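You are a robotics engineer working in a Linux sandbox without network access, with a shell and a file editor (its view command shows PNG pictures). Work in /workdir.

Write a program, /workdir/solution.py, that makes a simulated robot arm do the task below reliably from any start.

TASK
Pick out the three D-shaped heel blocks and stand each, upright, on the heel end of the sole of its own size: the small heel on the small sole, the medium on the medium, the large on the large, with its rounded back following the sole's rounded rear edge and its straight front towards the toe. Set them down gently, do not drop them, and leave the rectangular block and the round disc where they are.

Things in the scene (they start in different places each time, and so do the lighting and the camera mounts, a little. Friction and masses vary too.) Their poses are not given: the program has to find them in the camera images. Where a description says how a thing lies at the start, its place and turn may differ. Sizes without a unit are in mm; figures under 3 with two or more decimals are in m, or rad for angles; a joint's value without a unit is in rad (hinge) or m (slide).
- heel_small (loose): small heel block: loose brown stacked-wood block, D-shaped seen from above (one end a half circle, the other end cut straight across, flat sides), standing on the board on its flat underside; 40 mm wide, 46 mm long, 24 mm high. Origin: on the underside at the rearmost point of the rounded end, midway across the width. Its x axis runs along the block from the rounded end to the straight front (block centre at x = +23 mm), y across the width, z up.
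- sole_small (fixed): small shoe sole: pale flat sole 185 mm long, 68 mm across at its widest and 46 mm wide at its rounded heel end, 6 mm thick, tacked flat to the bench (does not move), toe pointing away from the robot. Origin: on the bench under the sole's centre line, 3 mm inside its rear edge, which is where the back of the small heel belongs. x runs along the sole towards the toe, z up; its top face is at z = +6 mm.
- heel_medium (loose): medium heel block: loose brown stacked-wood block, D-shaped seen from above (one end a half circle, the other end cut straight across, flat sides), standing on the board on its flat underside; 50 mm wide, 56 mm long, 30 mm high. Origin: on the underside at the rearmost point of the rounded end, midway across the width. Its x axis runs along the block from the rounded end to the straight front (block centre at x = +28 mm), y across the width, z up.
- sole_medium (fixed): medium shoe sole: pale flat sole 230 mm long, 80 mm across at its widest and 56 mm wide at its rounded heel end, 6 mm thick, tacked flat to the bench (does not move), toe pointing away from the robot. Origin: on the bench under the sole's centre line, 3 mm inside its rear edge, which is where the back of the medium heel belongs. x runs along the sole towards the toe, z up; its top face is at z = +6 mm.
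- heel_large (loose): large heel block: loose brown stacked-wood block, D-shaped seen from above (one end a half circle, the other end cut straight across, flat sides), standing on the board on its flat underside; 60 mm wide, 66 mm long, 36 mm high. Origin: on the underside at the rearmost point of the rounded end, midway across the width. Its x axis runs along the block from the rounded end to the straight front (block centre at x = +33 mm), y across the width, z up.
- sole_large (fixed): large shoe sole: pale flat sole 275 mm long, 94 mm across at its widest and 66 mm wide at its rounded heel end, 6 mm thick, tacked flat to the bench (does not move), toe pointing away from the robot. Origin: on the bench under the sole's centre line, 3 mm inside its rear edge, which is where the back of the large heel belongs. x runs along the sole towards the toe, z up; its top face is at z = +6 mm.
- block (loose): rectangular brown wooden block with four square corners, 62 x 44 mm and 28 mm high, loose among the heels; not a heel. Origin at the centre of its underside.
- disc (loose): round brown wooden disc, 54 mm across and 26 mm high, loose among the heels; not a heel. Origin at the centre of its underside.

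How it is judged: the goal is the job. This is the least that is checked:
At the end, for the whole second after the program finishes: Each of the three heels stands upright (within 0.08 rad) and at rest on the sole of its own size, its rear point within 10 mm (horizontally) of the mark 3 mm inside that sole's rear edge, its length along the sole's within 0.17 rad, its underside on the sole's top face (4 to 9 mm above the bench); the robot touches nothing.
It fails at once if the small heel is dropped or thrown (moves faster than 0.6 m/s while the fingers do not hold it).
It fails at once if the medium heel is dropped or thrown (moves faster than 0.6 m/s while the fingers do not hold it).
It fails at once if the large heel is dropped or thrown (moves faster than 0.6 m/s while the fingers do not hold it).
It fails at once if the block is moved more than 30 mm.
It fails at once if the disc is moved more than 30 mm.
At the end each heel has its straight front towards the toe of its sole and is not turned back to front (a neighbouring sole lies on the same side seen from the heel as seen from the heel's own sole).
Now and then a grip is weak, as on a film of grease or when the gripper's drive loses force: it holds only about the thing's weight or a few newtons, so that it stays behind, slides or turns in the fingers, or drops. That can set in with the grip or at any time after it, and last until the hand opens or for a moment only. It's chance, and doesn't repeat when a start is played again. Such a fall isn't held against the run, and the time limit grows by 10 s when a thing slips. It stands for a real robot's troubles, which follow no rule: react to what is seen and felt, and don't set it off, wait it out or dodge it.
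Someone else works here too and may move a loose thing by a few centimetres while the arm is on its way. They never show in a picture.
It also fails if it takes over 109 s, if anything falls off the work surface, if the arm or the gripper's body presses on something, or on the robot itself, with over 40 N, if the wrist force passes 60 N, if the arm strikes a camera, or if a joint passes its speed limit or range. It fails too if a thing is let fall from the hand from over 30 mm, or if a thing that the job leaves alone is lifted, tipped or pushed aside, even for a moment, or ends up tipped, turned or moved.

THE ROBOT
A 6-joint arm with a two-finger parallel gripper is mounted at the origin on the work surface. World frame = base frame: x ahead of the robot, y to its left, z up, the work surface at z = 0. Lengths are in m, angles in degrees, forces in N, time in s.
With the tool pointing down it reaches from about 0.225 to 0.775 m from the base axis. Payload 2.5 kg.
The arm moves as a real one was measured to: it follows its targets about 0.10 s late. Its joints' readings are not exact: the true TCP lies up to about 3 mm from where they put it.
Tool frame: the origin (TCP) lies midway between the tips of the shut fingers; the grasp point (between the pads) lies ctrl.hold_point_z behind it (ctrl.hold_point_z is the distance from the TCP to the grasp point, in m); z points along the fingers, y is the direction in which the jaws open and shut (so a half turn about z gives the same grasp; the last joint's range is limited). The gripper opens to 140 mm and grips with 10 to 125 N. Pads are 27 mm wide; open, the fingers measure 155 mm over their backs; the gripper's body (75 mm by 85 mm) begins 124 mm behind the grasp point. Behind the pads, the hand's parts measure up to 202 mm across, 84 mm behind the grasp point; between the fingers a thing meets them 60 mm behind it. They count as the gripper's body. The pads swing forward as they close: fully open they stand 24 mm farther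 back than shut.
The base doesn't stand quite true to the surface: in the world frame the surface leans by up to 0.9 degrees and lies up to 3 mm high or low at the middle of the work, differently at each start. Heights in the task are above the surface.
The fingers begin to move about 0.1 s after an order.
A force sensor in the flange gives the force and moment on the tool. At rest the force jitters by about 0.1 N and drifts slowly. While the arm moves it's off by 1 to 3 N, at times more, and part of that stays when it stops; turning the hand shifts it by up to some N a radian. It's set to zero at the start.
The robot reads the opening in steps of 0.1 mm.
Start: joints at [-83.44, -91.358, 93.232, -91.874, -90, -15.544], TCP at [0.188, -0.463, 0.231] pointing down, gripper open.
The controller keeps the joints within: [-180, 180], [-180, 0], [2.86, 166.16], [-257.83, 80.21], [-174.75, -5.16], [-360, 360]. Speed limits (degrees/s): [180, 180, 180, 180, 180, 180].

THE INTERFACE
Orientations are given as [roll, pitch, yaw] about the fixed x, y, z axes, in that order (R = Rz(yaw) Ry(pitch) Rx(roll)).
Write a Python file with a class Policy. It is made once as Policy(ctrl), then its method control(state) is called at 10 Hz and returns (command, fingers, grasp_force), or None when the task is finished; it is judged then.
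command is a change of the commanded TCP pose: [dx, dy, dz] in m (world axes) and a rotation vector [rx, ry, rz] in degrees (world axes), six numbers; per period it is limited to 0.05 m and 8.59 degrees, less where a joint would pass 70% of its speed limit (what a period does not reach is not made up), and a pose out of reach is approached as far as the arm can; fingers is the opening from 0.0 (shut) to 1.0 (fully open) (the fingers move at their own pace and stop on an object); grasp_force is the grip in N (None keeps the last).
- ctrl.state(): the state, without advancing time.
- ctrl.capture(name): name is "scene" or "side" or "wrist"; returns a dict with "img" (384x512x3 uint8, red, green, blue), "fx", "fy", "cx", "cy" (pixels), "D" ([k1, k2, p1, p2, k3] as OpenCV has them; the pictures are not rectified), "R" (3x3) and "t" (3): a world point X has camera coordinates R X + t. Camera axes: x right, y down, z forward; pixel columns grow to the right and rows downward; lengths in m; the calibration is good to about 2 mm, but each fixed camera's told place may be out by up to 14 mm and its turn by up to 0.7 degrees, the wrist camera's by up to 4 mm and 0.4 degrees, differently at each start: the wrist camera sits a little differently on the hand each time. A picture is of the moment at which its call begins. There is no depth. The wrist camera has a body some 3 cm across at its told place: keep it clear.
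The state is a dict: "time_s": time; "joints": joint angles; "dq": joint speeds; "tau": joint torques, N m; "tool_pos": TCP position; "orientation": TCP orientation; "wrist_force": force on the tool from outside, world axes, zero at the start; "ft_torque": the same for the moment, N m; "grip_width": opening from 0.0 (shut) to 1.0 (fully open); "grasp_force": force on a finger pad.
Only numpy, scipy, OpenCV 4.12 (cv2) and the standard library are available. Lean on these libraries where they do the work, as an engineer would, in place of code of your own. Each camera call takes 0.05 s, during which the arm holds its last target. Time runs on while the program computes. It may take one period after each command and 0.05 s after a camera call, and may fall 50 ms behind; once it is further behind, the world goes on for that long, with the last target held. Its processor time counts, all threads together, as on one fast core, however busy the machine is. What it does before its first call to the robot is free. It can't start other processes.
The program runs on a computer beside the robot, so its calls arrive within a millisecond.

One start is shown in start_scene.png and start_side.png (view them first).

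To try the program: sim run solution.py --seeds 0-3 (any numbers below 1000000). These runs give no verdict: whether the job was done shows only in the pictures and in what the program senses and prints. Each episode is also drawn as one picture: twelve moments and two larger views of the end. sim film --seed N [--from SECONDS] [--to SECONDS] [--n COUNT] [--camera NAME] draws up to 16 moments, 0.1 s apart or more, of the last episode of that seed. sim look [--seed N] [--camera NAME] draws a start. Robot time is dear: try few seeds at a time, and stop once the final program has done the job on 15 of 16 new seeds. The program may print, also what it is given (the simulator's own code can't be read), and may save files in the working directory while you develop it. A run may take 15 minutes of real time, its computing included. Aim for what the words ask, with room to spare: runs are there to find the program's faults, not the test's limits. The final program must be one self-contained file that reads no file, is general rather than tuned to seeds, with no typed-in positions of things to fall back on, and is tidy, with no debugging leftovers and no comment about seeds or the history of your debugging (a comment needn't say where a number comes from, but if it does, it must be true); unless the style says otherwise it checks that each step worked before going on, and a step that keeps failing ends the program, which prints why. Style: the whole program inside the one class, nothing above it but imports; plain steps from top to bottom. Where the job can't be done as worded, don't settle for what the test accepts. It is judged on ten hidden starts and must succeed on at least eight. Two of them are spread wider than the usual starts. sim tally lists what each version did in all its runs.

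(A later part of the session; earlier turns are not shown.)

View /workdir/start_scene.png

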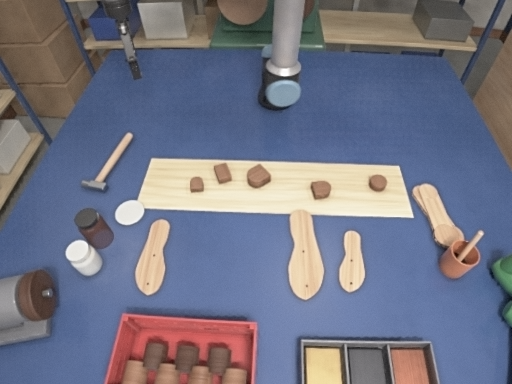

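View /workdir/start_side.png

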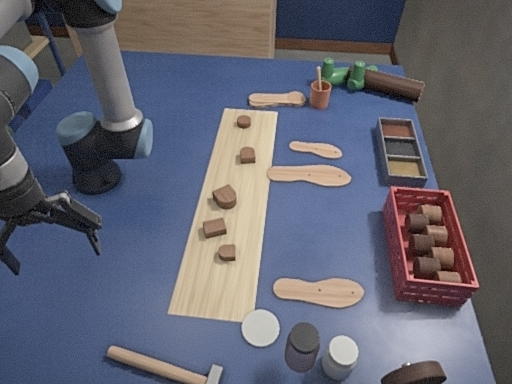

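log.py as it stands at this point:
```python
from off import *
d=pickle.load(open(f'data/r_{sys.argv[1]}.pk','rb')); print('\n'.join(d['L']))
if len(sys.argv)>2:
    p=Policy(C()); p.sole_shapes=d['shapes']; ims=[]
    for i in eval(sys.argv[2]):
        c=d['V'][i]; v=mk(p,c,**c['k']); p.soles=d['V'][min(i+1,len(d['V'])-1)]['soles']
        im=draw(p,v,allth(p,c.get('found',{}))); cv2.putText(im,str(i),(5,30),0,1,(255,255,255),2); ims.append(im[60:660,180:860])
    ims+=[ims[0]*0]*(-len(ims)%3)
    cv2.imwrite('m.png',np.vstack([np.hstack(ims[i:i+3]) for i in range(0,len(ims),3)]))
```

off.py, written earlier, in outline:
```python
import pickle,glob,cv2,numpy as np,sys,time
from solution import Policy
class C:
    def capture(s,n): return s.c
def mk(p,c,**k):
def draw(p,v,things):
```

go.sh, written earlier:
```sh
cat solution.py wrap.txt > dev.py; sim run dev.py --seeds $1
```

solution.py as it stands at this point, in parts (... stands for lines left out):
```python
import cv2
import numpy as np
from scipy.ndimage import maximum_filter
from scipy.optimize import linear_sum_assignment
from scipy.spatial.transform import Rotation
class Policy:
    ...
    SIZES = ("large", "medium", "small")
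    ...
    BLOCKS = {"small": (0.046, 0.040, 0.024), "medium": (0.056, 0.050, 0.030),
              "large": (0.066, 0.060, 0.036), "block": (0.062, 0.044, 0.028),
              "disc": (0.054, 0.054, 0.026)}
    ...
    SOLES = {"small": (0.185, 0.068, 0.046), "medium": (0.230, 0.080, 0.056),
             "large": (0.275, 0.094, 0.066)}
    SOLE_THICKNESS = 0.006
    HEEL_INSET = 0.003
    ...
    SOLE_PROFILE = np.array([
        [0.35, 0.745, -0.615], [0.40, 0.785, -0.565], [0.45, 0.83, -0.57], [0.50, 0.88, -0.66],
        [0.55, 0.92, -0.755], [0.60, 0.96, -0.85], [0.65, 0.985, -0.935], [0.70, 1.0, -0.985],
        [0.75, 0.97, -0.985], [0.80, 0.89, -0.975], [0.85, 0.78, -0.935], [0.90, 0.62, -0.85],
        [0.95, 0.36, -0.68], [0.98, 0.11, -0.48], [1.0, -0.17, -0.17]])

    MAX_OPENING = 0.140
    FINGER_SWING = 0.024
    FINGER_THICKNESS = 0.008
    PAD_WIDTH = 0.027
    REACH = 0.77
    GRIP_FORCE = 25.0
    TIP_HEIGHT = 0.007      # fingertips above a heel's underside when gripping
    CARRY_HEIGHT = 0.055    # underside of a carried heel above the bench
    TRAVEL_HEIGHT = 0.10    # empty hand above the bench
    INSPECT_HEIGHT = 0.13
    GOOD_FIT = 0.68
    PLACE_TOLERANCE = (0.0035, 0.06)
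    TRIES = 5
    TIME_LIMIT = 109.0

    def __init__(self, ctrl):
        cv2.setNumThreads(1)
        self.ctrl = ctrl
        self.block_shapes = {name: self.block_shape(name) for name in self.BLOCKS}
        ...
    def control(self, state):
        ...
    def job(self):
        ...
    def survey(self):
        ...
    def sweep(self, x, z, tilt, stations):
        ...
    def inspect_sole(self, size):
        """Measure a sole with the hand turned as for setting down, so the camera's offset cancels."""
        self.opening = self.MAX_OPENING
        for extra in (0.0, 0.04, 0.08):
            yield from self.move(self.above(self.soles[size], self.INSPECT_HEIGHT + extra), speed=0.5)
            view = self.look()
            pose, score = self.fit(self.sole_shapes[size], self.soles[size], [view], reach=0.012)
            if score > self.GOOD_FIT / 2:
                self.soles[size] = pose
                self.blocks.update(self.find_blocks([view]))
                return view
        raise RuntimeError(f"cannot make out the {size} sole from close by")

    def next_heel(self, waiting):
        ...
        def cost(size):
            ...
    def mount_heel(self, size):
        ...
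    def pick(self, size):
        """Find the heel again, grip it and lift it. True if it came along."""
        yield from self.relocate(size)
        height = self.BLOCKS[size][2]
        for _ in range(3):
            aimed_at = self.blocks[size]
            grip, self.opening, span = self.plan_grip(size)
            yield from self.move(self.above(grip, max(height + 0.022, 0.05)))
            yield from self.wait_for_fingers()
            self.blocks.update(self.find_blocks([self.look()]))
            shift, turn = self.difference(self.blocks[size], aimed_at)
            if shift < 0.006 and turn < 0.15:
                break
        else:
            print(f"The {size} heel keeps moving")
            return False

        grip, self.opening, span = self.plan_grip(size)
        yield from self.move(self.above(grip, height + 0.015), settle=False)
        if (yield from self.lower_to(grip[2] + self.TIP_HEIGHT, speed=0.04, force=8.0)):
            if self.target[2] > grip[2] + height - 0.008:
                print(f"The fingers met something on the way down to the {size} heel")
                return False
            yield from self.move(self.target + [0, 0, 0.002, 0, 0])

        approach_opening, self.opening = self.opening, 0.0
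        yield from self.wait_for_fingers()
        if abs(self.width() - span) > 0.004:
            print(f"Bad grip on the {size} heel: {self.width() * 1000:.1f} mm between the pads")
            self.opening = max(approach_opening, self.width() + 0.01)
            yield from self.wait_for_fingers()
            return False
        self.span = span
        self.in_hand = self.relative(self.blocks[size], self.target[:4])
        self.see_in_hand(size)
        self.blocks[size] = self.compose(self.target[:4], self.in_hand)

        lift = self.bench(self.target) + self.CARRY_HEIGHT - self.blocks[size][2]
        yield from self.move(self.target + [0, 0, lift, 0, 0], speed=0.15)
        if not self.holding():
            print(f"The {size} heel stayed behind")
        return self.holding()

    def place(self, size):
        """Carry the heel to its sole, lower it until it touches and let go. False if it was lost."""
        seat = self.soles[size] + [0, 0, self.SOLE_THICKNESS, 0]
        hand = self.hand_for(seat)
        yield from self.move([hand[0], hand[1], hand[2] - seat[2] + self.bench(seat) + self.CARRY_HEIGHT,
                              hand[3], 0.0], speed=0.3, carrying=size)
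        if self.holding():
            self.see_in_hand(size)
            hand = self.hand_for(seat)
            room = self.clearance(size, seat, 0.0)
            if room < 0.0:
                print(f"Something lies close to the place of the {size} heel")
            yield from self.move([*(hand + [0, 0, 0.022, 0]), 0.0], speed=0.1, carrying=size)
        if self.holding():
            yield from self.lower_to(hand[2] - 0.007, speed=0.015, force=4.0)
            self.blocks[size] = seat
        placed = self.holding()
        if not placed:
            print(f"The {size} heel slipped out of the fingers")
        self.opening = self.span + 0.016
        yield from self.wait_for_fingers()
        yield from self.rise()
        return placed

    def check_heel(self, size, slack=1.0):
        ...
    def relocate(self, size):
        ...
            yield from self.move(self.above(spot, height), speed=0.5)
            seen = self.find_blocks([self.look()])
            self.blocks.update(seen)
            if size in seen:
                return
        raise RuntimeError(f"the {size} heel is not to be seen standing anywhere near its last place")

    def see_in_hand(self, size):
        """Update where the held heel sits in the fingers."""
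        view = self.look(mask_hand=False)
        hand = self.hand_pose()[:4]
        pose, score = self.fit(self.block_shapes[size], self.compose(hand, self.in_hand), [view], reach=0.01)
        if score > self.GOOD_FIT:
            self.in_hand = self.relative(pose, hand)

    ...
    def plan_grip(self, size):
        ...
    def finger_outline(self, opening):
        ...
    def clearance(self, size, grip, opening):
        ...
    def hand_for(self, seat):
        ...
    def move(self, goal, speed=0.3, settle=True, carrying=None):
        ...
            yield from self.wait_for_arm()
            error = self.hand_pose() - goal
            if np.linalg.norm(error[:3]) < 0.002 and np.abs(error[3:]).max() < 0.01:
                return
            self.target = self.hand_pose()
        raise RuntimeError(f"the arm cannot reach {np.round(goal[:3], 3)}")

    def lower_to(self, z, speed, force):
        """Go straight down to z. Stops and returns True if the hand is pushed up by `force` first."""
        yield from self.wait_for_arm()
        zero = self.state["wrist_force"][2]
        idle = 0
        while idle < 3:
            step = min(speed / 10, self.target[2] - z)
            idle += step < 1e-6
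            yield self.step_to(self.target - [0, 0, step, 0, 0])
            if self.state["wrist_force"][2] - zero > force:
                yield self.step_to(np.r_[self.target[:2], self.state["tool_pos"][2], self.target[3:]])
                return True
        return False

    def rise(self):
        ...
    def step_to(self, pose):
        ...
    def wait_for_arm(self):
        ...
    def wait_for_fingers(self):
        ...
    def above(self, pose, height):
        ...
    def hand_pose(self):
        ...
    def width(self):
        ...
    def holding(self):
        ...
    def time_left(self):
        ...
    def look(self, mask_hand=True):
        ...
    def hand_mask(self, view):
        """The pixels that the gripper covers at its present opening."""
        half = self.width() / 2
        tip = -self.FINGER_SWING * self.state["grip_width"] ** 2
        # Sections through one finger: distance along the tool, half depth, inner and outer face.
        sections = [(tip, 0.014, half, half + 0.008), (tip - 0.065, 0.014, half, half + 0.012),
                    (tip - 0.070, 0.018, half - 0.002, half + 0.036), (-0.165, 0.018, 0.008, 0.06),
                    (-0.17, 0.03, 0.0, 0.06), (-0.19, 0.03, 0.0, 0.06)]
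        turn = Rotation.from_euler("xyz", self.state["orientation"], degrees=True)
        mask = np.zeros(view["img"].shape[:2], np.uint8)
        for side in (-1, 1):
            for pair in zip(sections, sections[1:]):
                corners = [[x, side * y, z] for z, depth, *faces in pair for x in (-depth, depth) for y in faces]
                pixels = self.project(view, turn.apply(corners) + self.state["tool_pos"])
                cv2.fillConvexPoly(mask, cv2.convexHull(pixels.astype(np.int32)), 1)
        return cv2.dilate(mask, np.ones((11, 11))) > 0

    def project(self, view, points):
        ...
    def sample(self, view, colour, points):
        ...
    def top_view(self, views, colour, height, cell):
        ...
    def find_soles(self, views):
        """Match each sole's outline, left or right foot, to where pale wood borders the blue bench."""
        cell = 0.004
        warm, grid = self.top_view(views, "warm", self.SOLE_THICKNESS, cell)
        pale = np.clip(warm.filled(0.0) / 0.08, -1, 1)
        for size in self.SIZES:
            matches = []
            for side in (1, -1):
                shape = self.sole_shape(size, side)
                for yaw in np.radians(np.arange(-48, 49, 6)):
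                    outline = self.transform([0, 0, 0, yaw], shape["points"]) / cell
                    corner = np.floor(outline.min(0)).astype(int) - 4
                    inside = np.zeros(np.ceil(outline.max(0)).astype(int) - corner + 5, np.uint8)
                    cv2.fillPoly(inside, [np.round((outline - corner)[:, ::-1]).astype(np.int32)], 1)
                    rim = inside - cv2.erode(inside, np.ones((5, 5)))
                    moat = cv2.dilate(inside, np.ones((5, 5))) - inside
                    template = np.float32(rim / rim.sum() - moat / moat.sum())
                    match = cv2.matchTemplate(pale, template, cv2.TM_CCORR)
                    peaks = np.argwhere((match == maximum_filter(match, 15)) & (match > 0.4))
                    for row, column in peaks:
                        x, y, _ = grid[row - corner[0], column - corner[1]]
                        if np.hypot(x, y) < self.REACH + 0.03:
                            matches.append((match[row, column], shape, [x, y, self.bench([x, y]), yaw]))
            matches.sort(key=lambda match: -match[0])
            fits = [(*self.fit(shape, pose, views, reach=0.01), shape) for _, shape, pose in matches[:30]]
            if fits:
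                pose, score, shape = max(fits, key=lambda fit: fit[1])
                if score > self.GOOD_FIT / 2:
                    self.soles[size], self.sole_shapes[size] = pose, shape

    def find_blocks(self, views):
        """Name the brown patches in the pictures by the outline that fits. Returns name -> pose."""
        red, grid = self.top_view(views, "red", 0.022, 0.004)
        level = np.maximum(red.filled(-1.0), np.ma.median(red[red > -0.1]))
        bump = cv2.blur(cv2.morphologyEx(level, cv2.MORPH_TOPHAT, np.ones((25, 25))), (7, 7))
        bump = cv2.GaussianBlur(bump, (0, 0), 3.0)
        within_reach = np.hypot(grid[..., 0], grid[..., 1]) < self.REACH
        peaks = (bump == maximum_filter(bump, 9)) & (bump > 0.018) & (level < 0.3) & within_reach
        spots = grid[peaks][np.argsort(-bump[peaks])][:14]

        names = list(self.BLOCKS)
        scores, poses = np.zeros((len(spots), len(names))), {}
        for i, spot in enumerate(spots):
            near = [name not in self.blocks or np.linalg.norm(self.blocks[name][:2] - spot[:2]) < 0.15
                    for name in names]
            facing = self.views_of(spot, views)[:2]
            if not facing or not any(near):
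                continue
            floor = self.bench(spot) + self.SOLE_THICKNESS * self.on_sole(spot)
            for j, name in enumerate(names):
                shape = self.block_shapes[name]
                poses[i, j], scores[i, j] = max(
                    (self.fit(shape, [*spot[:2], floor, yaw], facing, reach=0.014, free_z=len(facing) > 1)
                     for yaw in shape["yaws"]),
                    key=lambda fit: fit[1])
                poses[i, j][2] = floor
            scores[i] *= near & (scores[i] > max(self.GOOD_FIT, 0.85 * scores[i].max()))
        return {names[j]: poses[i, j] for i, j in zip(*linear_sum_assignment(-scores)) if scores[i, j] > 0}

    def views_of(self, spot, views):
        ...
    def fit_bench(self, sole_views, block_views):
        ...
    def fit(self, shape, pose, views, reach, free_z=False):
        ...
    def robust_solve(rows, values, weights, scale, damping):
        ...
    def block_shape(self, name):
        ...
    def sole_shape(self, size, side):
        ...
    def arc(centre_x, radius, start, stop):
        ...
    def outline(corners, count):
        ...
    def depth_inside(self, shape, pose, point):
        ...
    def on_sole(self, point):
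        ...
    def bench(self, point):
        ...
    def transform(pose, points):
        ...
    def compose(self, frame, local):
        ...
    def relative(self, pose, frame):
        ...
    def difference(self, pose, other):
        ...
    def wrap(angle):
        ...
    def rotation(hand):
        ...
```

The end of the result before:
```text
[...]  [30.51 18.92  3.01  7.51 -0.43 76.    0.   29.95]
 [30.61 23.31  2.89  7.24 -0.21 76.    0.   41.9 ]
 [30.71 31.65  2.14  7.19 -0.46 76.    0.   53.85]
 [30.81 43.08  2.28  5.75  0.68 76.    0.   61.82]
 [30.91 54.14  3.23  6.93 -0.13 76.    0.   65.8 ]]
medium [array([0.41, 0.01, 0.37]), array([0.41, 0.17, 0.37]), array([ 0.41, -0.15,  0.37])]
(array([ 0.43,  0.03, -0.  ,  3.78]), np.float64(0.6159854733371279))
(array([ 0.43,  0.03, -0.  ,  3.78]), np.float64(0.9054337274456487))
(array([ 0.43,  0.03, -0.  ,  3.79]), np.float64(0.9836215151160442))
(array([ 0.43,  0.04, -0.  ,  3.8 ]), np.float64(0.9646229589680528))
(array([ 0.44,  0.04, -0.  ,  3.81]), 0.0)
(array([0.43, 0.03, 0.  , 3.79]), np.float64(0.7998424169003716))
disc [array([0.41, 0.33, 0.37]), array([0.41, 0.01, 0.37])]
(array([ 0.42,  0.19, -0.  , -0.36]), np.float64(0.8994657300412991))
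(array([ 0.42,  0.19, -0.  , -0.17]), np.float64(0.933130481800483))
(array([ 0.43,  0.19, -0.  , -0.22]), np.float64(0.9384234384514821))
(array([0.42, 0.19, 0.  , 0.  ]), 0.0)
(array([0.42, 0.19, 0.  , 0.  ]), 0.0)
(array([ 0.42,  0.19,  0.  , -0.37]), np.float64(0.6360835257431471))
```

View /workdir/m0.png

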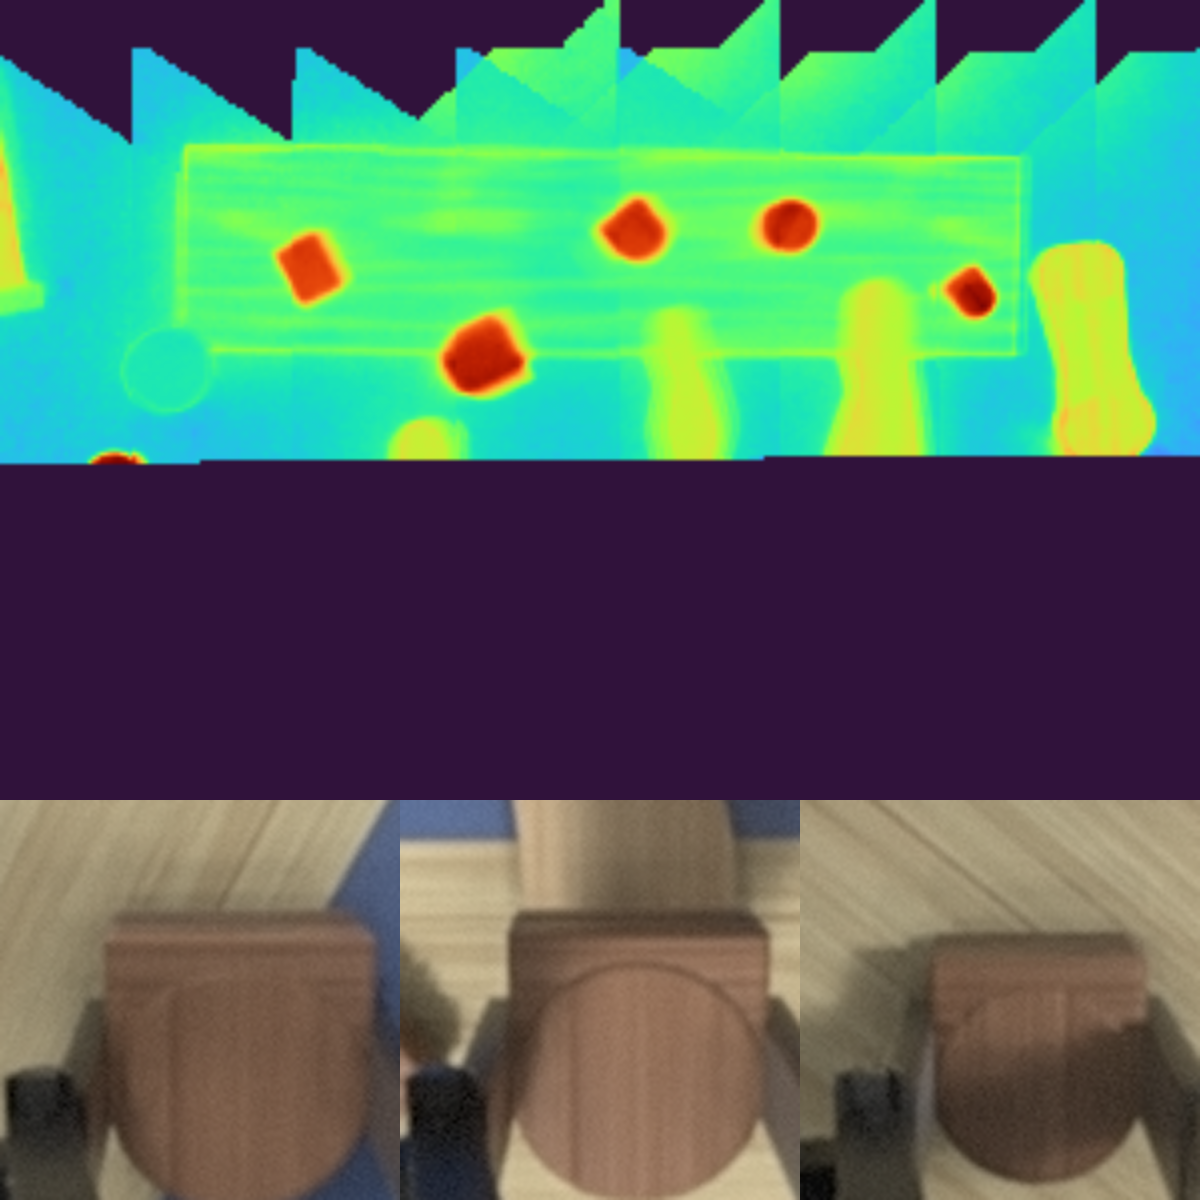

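```bash
cd /workdir; python3 - <<'E'
s=open('solution.py').read()
def R(a,b):
    global s
    assert s.count(a)==1,a
    s=s.replace(a,b)
R('''(self.fit(shape, [*spot[:2], floor, yaw], facing, reach=0.014, free_z=len(facing) > 1)
                     for yaw in shape["yaws"]),
                    key=lambda fit: fit[1])
                poses[i, j][2] = floor
''','''(self.fit(shape, [*spot[:2], floor, yaw], [view], reach=0.014)
                     for yaw in shape["yaws"] for view in facing), key=lambda fit: fit[1])
''')
R("(tip - 0.070, 0.018, half - 0.002, half + 0.036)","(tip - 0.070, 0.015, half - 0.002, half + 0.03)")
R("TIP_HEIGHT = 0.007","TIP_HEIGHT = 0.006")
R("self.above(grip, height + 0.015), settle=False","self.above(grip, height + 0.01), speed=0.15, settle=False")
R("speed=0.04, force=8.0","speed=0.02, force=6.0")
R('''        self.see_in_hand(size)
        self.blocks[size]''','''        self.see_in_hand(size, lifted=False)
        self.blocks[size]''')
R('''            self.see_in_hand(size)
''','''            self.see_in_hand(size, lifted=True)
''')
R('''    def see_in_hand(self, size):
        """Update where the held heel sits in the fingers."""''','''    def see_in_hand(self, size, lifted):
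        """Update where the held heel sits in the fingers; once lifted it may also have slid down."""''')
R('''        pose, score = self.fit(self.block_shapes[size], self.compose(hand, self.in_hand), [view], reach=0.01)
        if score > self.GOOD_FIT:''','''        pose, score = self.fit(self.block_shapes[size], self.compose(hand, self.in_hand), [view],
                               reach=0.01, free_z=lifted)
        if score > self.FAIR_FIT:''')
s=s.replace("self.GOOD_FIT / 2","self.FAIR_FIT").replace("    GOOD_FIT = 0.68\n","    GOOD_FIT = 0.68\n    FAIR_FIT = 0.35\n")
open('solution.py','w').write(s)
s=open('wrap.txt').read()
R("def see_in_hand(s,n):","def see_in_hand(s,n,**k):"); R("super().see_in_hand(n)","super().see_in_hand(n,**k)")
R("'w %.1f'%(s.width()*1e3))","'w %.1f'%(s.width()*1e3),'score %.2f'%s.sc)")
R("    def lower_to","    def fit(s,*a,**k):\n        r=super().fit(*a,**k); s.sc=r[1]; return r\n    def lower_to")
open('wrap.txt','w').write(s)
E
sh go.sh 2-5
```

```text
seed 2: ran (47.31 s, 2.56 s of it while the program computed)
  peaks (forces smoothed over 0.04 s; joint_speed as a share of its limit): {'wrist_N': 20.6, 'joint_speed': 0.56}; upsets: ['heel_small was moved 19 mm at 5.8 s']
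  printed:
    The large heel is 2.5 mm and 0.1 deg from its place at 26.8 s
    The small heel is not seen standing on its sole
    Stopped at 45.8 s: the small heel is not to be seen standing anywhere near its last place
    data/r_402959.pk
seed 3: ran (47.3 s, 2.85 s of it while the program computed)
  peaks (forces smoothed over 0.04 s; joint_speed as a share of its limit): {'wrist_N': 6.82, 'joint_speed': 0.56}; upsets: ['heel_small was moved 25 mm at 3.4 s']
  printed:
    The large heel is 1.8 mm and 0.2 deg from its place at 27.8 s
    The small heel is not seen standing on its sole
    Stopped at 45.6 s: the small heel is not to be seen standing anywhere near its last place
    data/r_414262.pk
seed 4: ran (70.77 s, 3.02 s of it while the program computed)
  peaks (forces smoothed over 0.04 s; joint_speed as a share of its limit): {'wrist_N': 11.86, 'joint_speed': 0.56}
  printed:
    The medium heel is not seen standing on its sole
    The medium heel is not seen standing on its sole
    The medium heel is not seen standing on its sole
    The medium heel is not seen standing on its sole
    The medium heel is not seen standing on its sole
    Stopped at 69.3 s: the medium heel is not on its sole after 5 tries
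    data/r_352061.pk
seed 5: ran (31.92 s, 2.83 s of it while the program computed)
  peaks (forces smoothed over 0.04 s; joint_speed as a share of its limit): {'wrist_N': 21.04, 'joint_speed': 0.56}
  printed:
    The medium heel is not seen standing on its sole
    Stopped at 30.2 s: the medium heel is not to be seen standing anywhere near its last place
    data/r_398887.pk
seed 2 drawn, picture: /workdir/pics/film_12_2.png
seed 3 drawn, picture: /workdir/pics/film_12_3.png
seed 4 drawn, picture: /workdir/pics/film_12_4.png
seed 5 drawn, picture: /workdir/pics/film_12_5.png
4 run
```

```bash
cd /workdir; for r in 402959 414262 352061 398887; do echo $r; python3 log.py $r; done
cat > off4.py <<'E'
from off import *
T=[]
for r in sys.argv[1:]:
    d=pickle.load(open(f'data/r_{r}.pk','rb')); p=Policy(C()); p.sole_shapes=d['shapes']
    for i,c in enumerate(d['V']):
      for n,q in c['soles'].items():
        if i>11 and not c['k'] and np.linalg.norm(c['st']['tool_pos']-q[:3]-[0,0,.13])<.02 and np.linalg.norm(c['blocks'][n][:2]-q[:2])<.02:
            v=mk(p,c); sh=p.block_shapes[n]; q,s=p.fit(sh,q+[0,0,.006,0],[v],.008)
            u=p.project(v,q[:3]+[0,0,.015]).astype(int); r_=42; t=[]
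            for im in (v['img'][...,::-1],cv2.applyColorMap(np.clip((np.nan_to_num(v['red'])+.2)*255/.4,0,255).astype(np.uint8),cv2.COLORMAP_TURBO)):
                im=cv2.resize(cv2.getRectSubPix(np.ascontiguousarray(im),(2*r_+1,2*r_+1),(float(u[0]),float(u[1]))),(300,300),interpolation=cv2.INTER_CUBIC)
                rim=p.transform(q,sh['points']); N=p.transform([0,0,0,q[3]],sh['normals'])
                z=q[2]+sh['height']*(((rim-v['eye'][:2])*N).sum(1)>0)
                for a in (p.project(v,np.c_[rim,z])-u+r_+.5)*300/(2*r_+1): cv2.circle(im,(int(a[0]),int(a[1])),1,(255,255,255),-1)
                cv2.putText(im,'%s %d %s %.2f'%(r,i,n,s),(3,15),0,.5,(255,255,255)); t.append(im)
            T.append(np.hstack(t))
T=T[:18];T+=[T[0]*0]*(-len(T)%3)
cv2.imwrite('m.png',np.vstack([np.hstack(T[i:i+3]) for i in range(0,len(T),3)]))
E
python3 off4.py 402959 414262 352061 398887 390944
```

View /workdir/m.png

```text
402959
  3.9 plane [ 3.3 16.4 -0.7] {'large': array([ 529.2, -305.1,   -4. ,   -9.6]), 'medium': array([606.5, 112.9,   3.2, -11.1]), 'small': array([641.3, 214.6,   4.9, -10.8])}
  9.2 v7 large [ 544.9 -145.6   -1.2   57.1] 0.88 medium [507.7 277.6   5.5 233.9] 0.88 disc [ 446.9 -289.4   -4.    -5. ] 0.98 block [411.8 212.2   4.1   2.3] 0.95 small [466.4 103.2   2.5 156.8] 0.88
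  9.2 plane [10.8 10.8 -5.2] {'large': array([ 529.2, -305.1,   -2.8,   -9.6]), 'medium': array([606.5, 112.9,   2.5, -11.1]), 'small': array([641.3, 214.6,   4. , -10.8])}
 11.8 v8
 12.7 v9 large [ 543.6 -140.4   -0.8   55.2] 0.77 small [465.5 108.2   1.  155.4] 0.91
 14.2 v10 large [ 551.8 -143.9   -0.8   57.6] 0.80 disc [ 447.7 -286.5   -3.5  -15. ] 0.92
 15.7 v11 large [ 551.5 -145.3   -0.8   56.6] 0.87 disc [ 447.2 -288.2   -3.4  -21.3] 0.69
 16.7 v12 large [ 550.3 -144.4   -0.8   55.9] 0.86
 19.8 lower False z-goal 0.0
 20.2 v13 inhand large [-3.  0. -6.  0.] [-2.3 -0.9 -6.   0.1] w 59.0 score 0.74
 22.5 v14 inhand large [-2.3 -0.9 -6.   0.1] [-4.6 -0.3 -9.3 -0.7] w 59.0 score 0.56
 25.3 lower True z-goal 4.0
 26.8 v15 large [ 538.1 -309.5    3.2  350.5] 0.89 disc [ 447.7 -286.2   -3.5  -10.2] 0.93
 29.4 v16 medium [515.4 280.8   3.3 233.5] 0.94 block [419.4 215.6   1.6 182.1] 0.95 small [470.8 106.5   1.  157.7] 0.94
 30.4 v17 medium [514.5 280.3   3.3 233.8] 0.95 block [418.2 214.8   1.6   2.4] 0.93 small [470.5 106.2   1.  159. ] 0.89
 33.0 lower False z-goal 0.0
 33.4 v18 inhand small [-3. -0. -6.  0.] [-3.2 -1.  -6.   0.4] w 38.6 score 0.70
 37.1 v19 inhand small [-3.2 -1.  -6.   0.4] [ -5.7  -0.3 -10.7   1. ] w 38.6 score 0.66
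 40.0 lower True z-goal 1.1
 41.5 v20 medium [507.7 283.1   3.3 232.4] 0.72
 42.4 v21
 43.8 v22 medium [509.4 279.9   3.3 233.3] 0.90
 45.8 v23 medium [636.7 217.1  10.  -13.3] 0.85
414262
  3.9 plane [-0.5  1.2 -0.4] {'large': array([ 621.3, -268.8,   -1. ,   -9.4]), 'medium': array([ 652.1, -275.9,   -1.1,   -8.5]), 'small': array([591.5, -87.5,  -0.8,   0.6])}
  9.2 v7 large [ 402.2 -222.6   -0.9  252.8] 0.90 medium [553.7  16.4  -0.7 174.6] 0.80 disc [ 482.8 -119.9   -0.8   -3.5] 0.96 block [489.6 323.2  -0.3 153.2] 0.88 small [370.7 260.7  -0.3 324.2] 0.85
  9.2 plane [ 7.  10.  -2.7] {'large': array([ 621.3, -268.8,   -1. ,   -9.4]), 'medium': array([ 652.1, -275.9,   -0.9,   -8.5]), 'small': array([591.5, -87.5,   0.6,   0.6])}
 11.2 v8 disc [ 482.9 -116.5   -0.5   -8.6] 0.88 small [374.7 261.    2.6 323.5] 0.71
 13.6 v11
 14.4 v12
 16.5 v13 large [ 405.1 -226.    -2.1  253.3] 0.96
 17.4 v14 large [ 406.2 -225.2   -2.1  253.7] 0.92
 20.3 lower False z-goal 0.0
 20.7 v15 inhand large [-3. -0. -6.  0.] [-3.1  0.2 -6.  -1.5] w 59.0 score 0.78
 23.6 v16 inhand large [-3.1  0.2 -6.  -1.5] [ -6.1   0.2 -14.7  -0.7] w 59.0 score 0.68
 26.3 lower True z-goal 0.8
 27.8 v17 large [ 626.1 -271.2    4.9   -9.1] 0.75
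 29.9 v18 block [490.6 321.3   3.9 153.5] 0.92 small [367.5 257.5   2.5 323.6] 0.91
 30.8 v19 block [491.2 320.9   3.9 -27.2] 0.91 small [368.7 257.8   2.4 -37.5] 0.81
 33.4 lower False z-goal 0.0
 33.8 v20 inhand small [-3.  0. -6.  0.] [-3.   0.2 -6.  -0.2] w 38.5 score 0.77
 36.6 v21 inhand small [-3.   0.2 -6.  -0.2] [ -6.7  -0.5 -21.3   1.3] w 38.5 score 0.73
 39.6 lower False z-goal 0.0
 41.1 v22 large [ 623.7 -272.4    4.9   -7.6] 0.85 disc [ 482.9 -116.5   -0.5   -8.9] 0.88
 42.0 v23 large [ 624.1 -273.5    4.9   -7.3] 0.91 medium [557.3  19.2   1.4 174.4] 0.84 disc [ 482.9 -117.2   -0.5   -4.3] 0.78
 43.5 v24 medium [557.6  18.9   1.4 174.3] 0.87
 45.6 v25 large [ 623.8 -273.     4.9  352.6] 0.85 medium [596.2 -89.2   6.6 360.2] 0.81 disc [ 483.  -117.8   -0.5    5.5] 0.92
352061
  3.9 plane [-1.1  7.   0.2] {'large': array([ 623.7, -173. ,   -1.7,   -1.3]), 'medium': array([580.2, -39.9,  -0.7,  -8. ]), 'small': array([607.7, 298.5,   1.7, -10.9])}
  9.2 v7 large [457.4 262.4   1.6 184.7] 0.90 medium [606.8  97.1   0.2 330.1] 0.87 block [ 423.2 -337.4   -2.6   13.6] 0.85 disc [ 484.4 -205.6   -1.7  -11. ] 0.93 small [382.6 442.    2.9 176.8] 0.82
  9.2 plane [-4.5  0.1  3.1] {'large': array([ 623.7, -173. ,    0.2,   -1.3]), 'medium': array([580.2, -39.9,   0.4,  -8. ]), 'small': array([607.7, 298.5,   0.4, -10.9])}
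 11.8 v8 medium [603.5  99.7   0.4 329.8] 0.92 large [454.4 265.2   1.1 184.4] 0.75
 13.0 v9 medium [607.   99.5   0.3 -29.7] 0.97
 14.0 v10 medium [608.8  99.6   0.3 330.1] 0.98 disc [ 482.8 -202.6    0.8   -9.7] 0.90
 15.4 v11 medium [605.7  98.8   0.3 -29.4] 0.73
 16.3 v12 medium [605.6  99.6   0.3 -29.5] 0.88
 19.0 lower False z-goal 0.0
 19.4 v13 inhand medium [-3.  0. -6.  0.] [-2.8  0.3 -6.   0.5] w 48.9 score 0.67
 21.4 v14 inhand medium [-2.8  0.3 -6.   0.5] [ -5.1   0.5 -13.8  -0.9] w 48.9 score 0.63
 24.5 lower False z-goal 0.0
 26.0 v15
 26.8 v16 large [460.  263.2   1.1 184.9] 0.84 medium [583.7 -40.7   6.4  -8.9] 0.74 disc [ 481.9 -204.2    0.9  -20. ] 0.79
 27.8 v17 medium [583.7 -40.5   6.4 350.3] 0.71
 30.5 lower False z-goal 0.0
 30.9 v18 inhand medium [-3.  0. -6.  0.] [-2.8  0.7 -6.   1.3] w 49.1 score 0.59
 32.2 v19 inhand medium [-2.8  0.7 -6.   1.3] [ -5.8  -0.2 -13.5   1.1] w 49.1 score 0.66
 35.2 lower False z-goal 0.0
 36.7 v20
 37.6 v21 large [460.1 263.1   1.1 184.5] 0.86 medium [583.7 -40.8   6.4  -7.6] 0.73 disc [ 481.9 -204.2    0.9  -16.5] 0.80
 38.7 v22 medium [583.9 -40.4   6.4 352. ] 0.75
 41.4 lower False z-goal 0.0
 41.8 v23 inhand medium [-3. -0. -6.  0.] [-3.   0.8 -6.   1.8] w 49.0 score 0.58
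 43.2 v24 inhand medium [-3.   0.8 -6.   1.8] [ -6.1  -0.1 -13.8   0.6] w 49.0 score 0.64
 46.2 lower False z-goal 0.0
 47.7 v25
 48.6 v26 large [460.  263.3   1.1 184.5] 0.83 medium [583.9 -40.7   6.4  -7.7] 0.74 disc [ 481.9 -204.     0.9  -15.1] 0.82
 49.7 v27 medium [584.  -40.4   6.4 351.7] 0.74
 52.5 lower False z-goal 0.0
 52.9 v28 inhand medium [-3.  0. -6.  0.] [-2.8  0.8 -6.   0.8] w 49.0 score 0.62
 54.2 v29 inhand medium [-2.8  0.8 -6.   0.8] [ -6.2  -0.1 -13.9   0.4] w 49.0 score 0.65
 57.3 lower False z-goal 0.0
 58.8 v30
 59.7 v31 large [460.  263.2   1.1 185. ] 0.83 medium [584.  -40.8   6.4  -7.6] 0.76 disc [ 481.8 -204.1    0.9  -19.7] 0.80
 60.7 v32 medium [584.2 -40.3   6.4 351.9] 0.74
 63.4 lower False z-goal 0.0
 63.8 v33 inhand medium [-3. -0. -6.  0.] [-3.   0.9 -6.   1. ] w 48.9 score 0.60
 65.1 v34 inhand medium [-3.   0.9 -6.   1. ] [ -6.3   0.  -14.1   0.5] w 48.9 score 0.64
 67.8 lower True z-goal 3.5
 69.3 v35
398887
  3.9 plane [ 6.5 16.  -3. ] {'large': array([667.5,  29.1,   1.9,  -7.6]), 'medium': array([645.9, 166.4,   3.9, -11.4]), 'small': array([ 499.3, -164.2,   -2.3,   -7.3])}
  9.1 v7 medium [570.7 -34.    0.2 328. ] 0.79 large [550.8 221.4   4.2 109.2] 0.87 disc [ 502.5 -279.    -4.1   -5.8] 0.91 block [ 388.9 -193.1   -3.5  169.5] 0.58 small [491.3  80.9   1.5 170.3] 0.93
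  9.1 plane [ 7.1 12.3 -3.3] {'large': array([667.5,  29.1,   1.8,  -7.6]), 'medium': array([645.9, 166.4,   3.3, -11.4]), 'small': array([ 499.3, -164.2,   -1.8,   -7.3])}
 11.4 v8 large [554.6 224.4   3.5 109.9] 0.87 small [492.4  85.5   1.3 169.5] 0.88
 12.4 v9 medium [568.  -28.2   0.4 -31.2] 0.96
 13.7 v10 block [ 391.7 -193.2   -2.9   -9.6] 0.79 medium [571.  -33.4   0.3 -31.3] 0.87 disc [ 503.6 -277.6   -3.2  -24. ] 0.92 small [498.6  80.8   1.  170.8] 0.87
 15.0 v11 block [ 388.1 -192.    -2.8   -9.8] 0.81 medium [567.6 -33.2   0.2 -31.6] 0.90
 16.1 v12 medium [567.2 -32.1   0.2 328.2] 0.83
 19.0 lower False z-goal 0.0
 19.4 v13 inhand medium [-3.  0. -6.  0.] [-3.2  0.5 -6.  -0.8] w 48.9 score 0.68
 21.6 v14 inhand medium [-3.2  0.5 -6.  -0.8] [-5.4  0.1 -7.9  1.6] w 48.9 score 0.70
 24.4 lower True z-goal 4.4
 25.9 v15 large [554.2 224.5   3.4 110.6] 0.86 small [492.2  85.5   1.2 169.7] 0.87
 26.7 v16
 28.2 v17 small [492.7  86.7   1.3 167.7] 0.86 large [555.  226.3   3.4 109.9] 0.93
 30.2 v18 large [551.9 222.4   3.3 110. ] 0.84 small [489.4  82.5   1.2 169.4] 0.92
```

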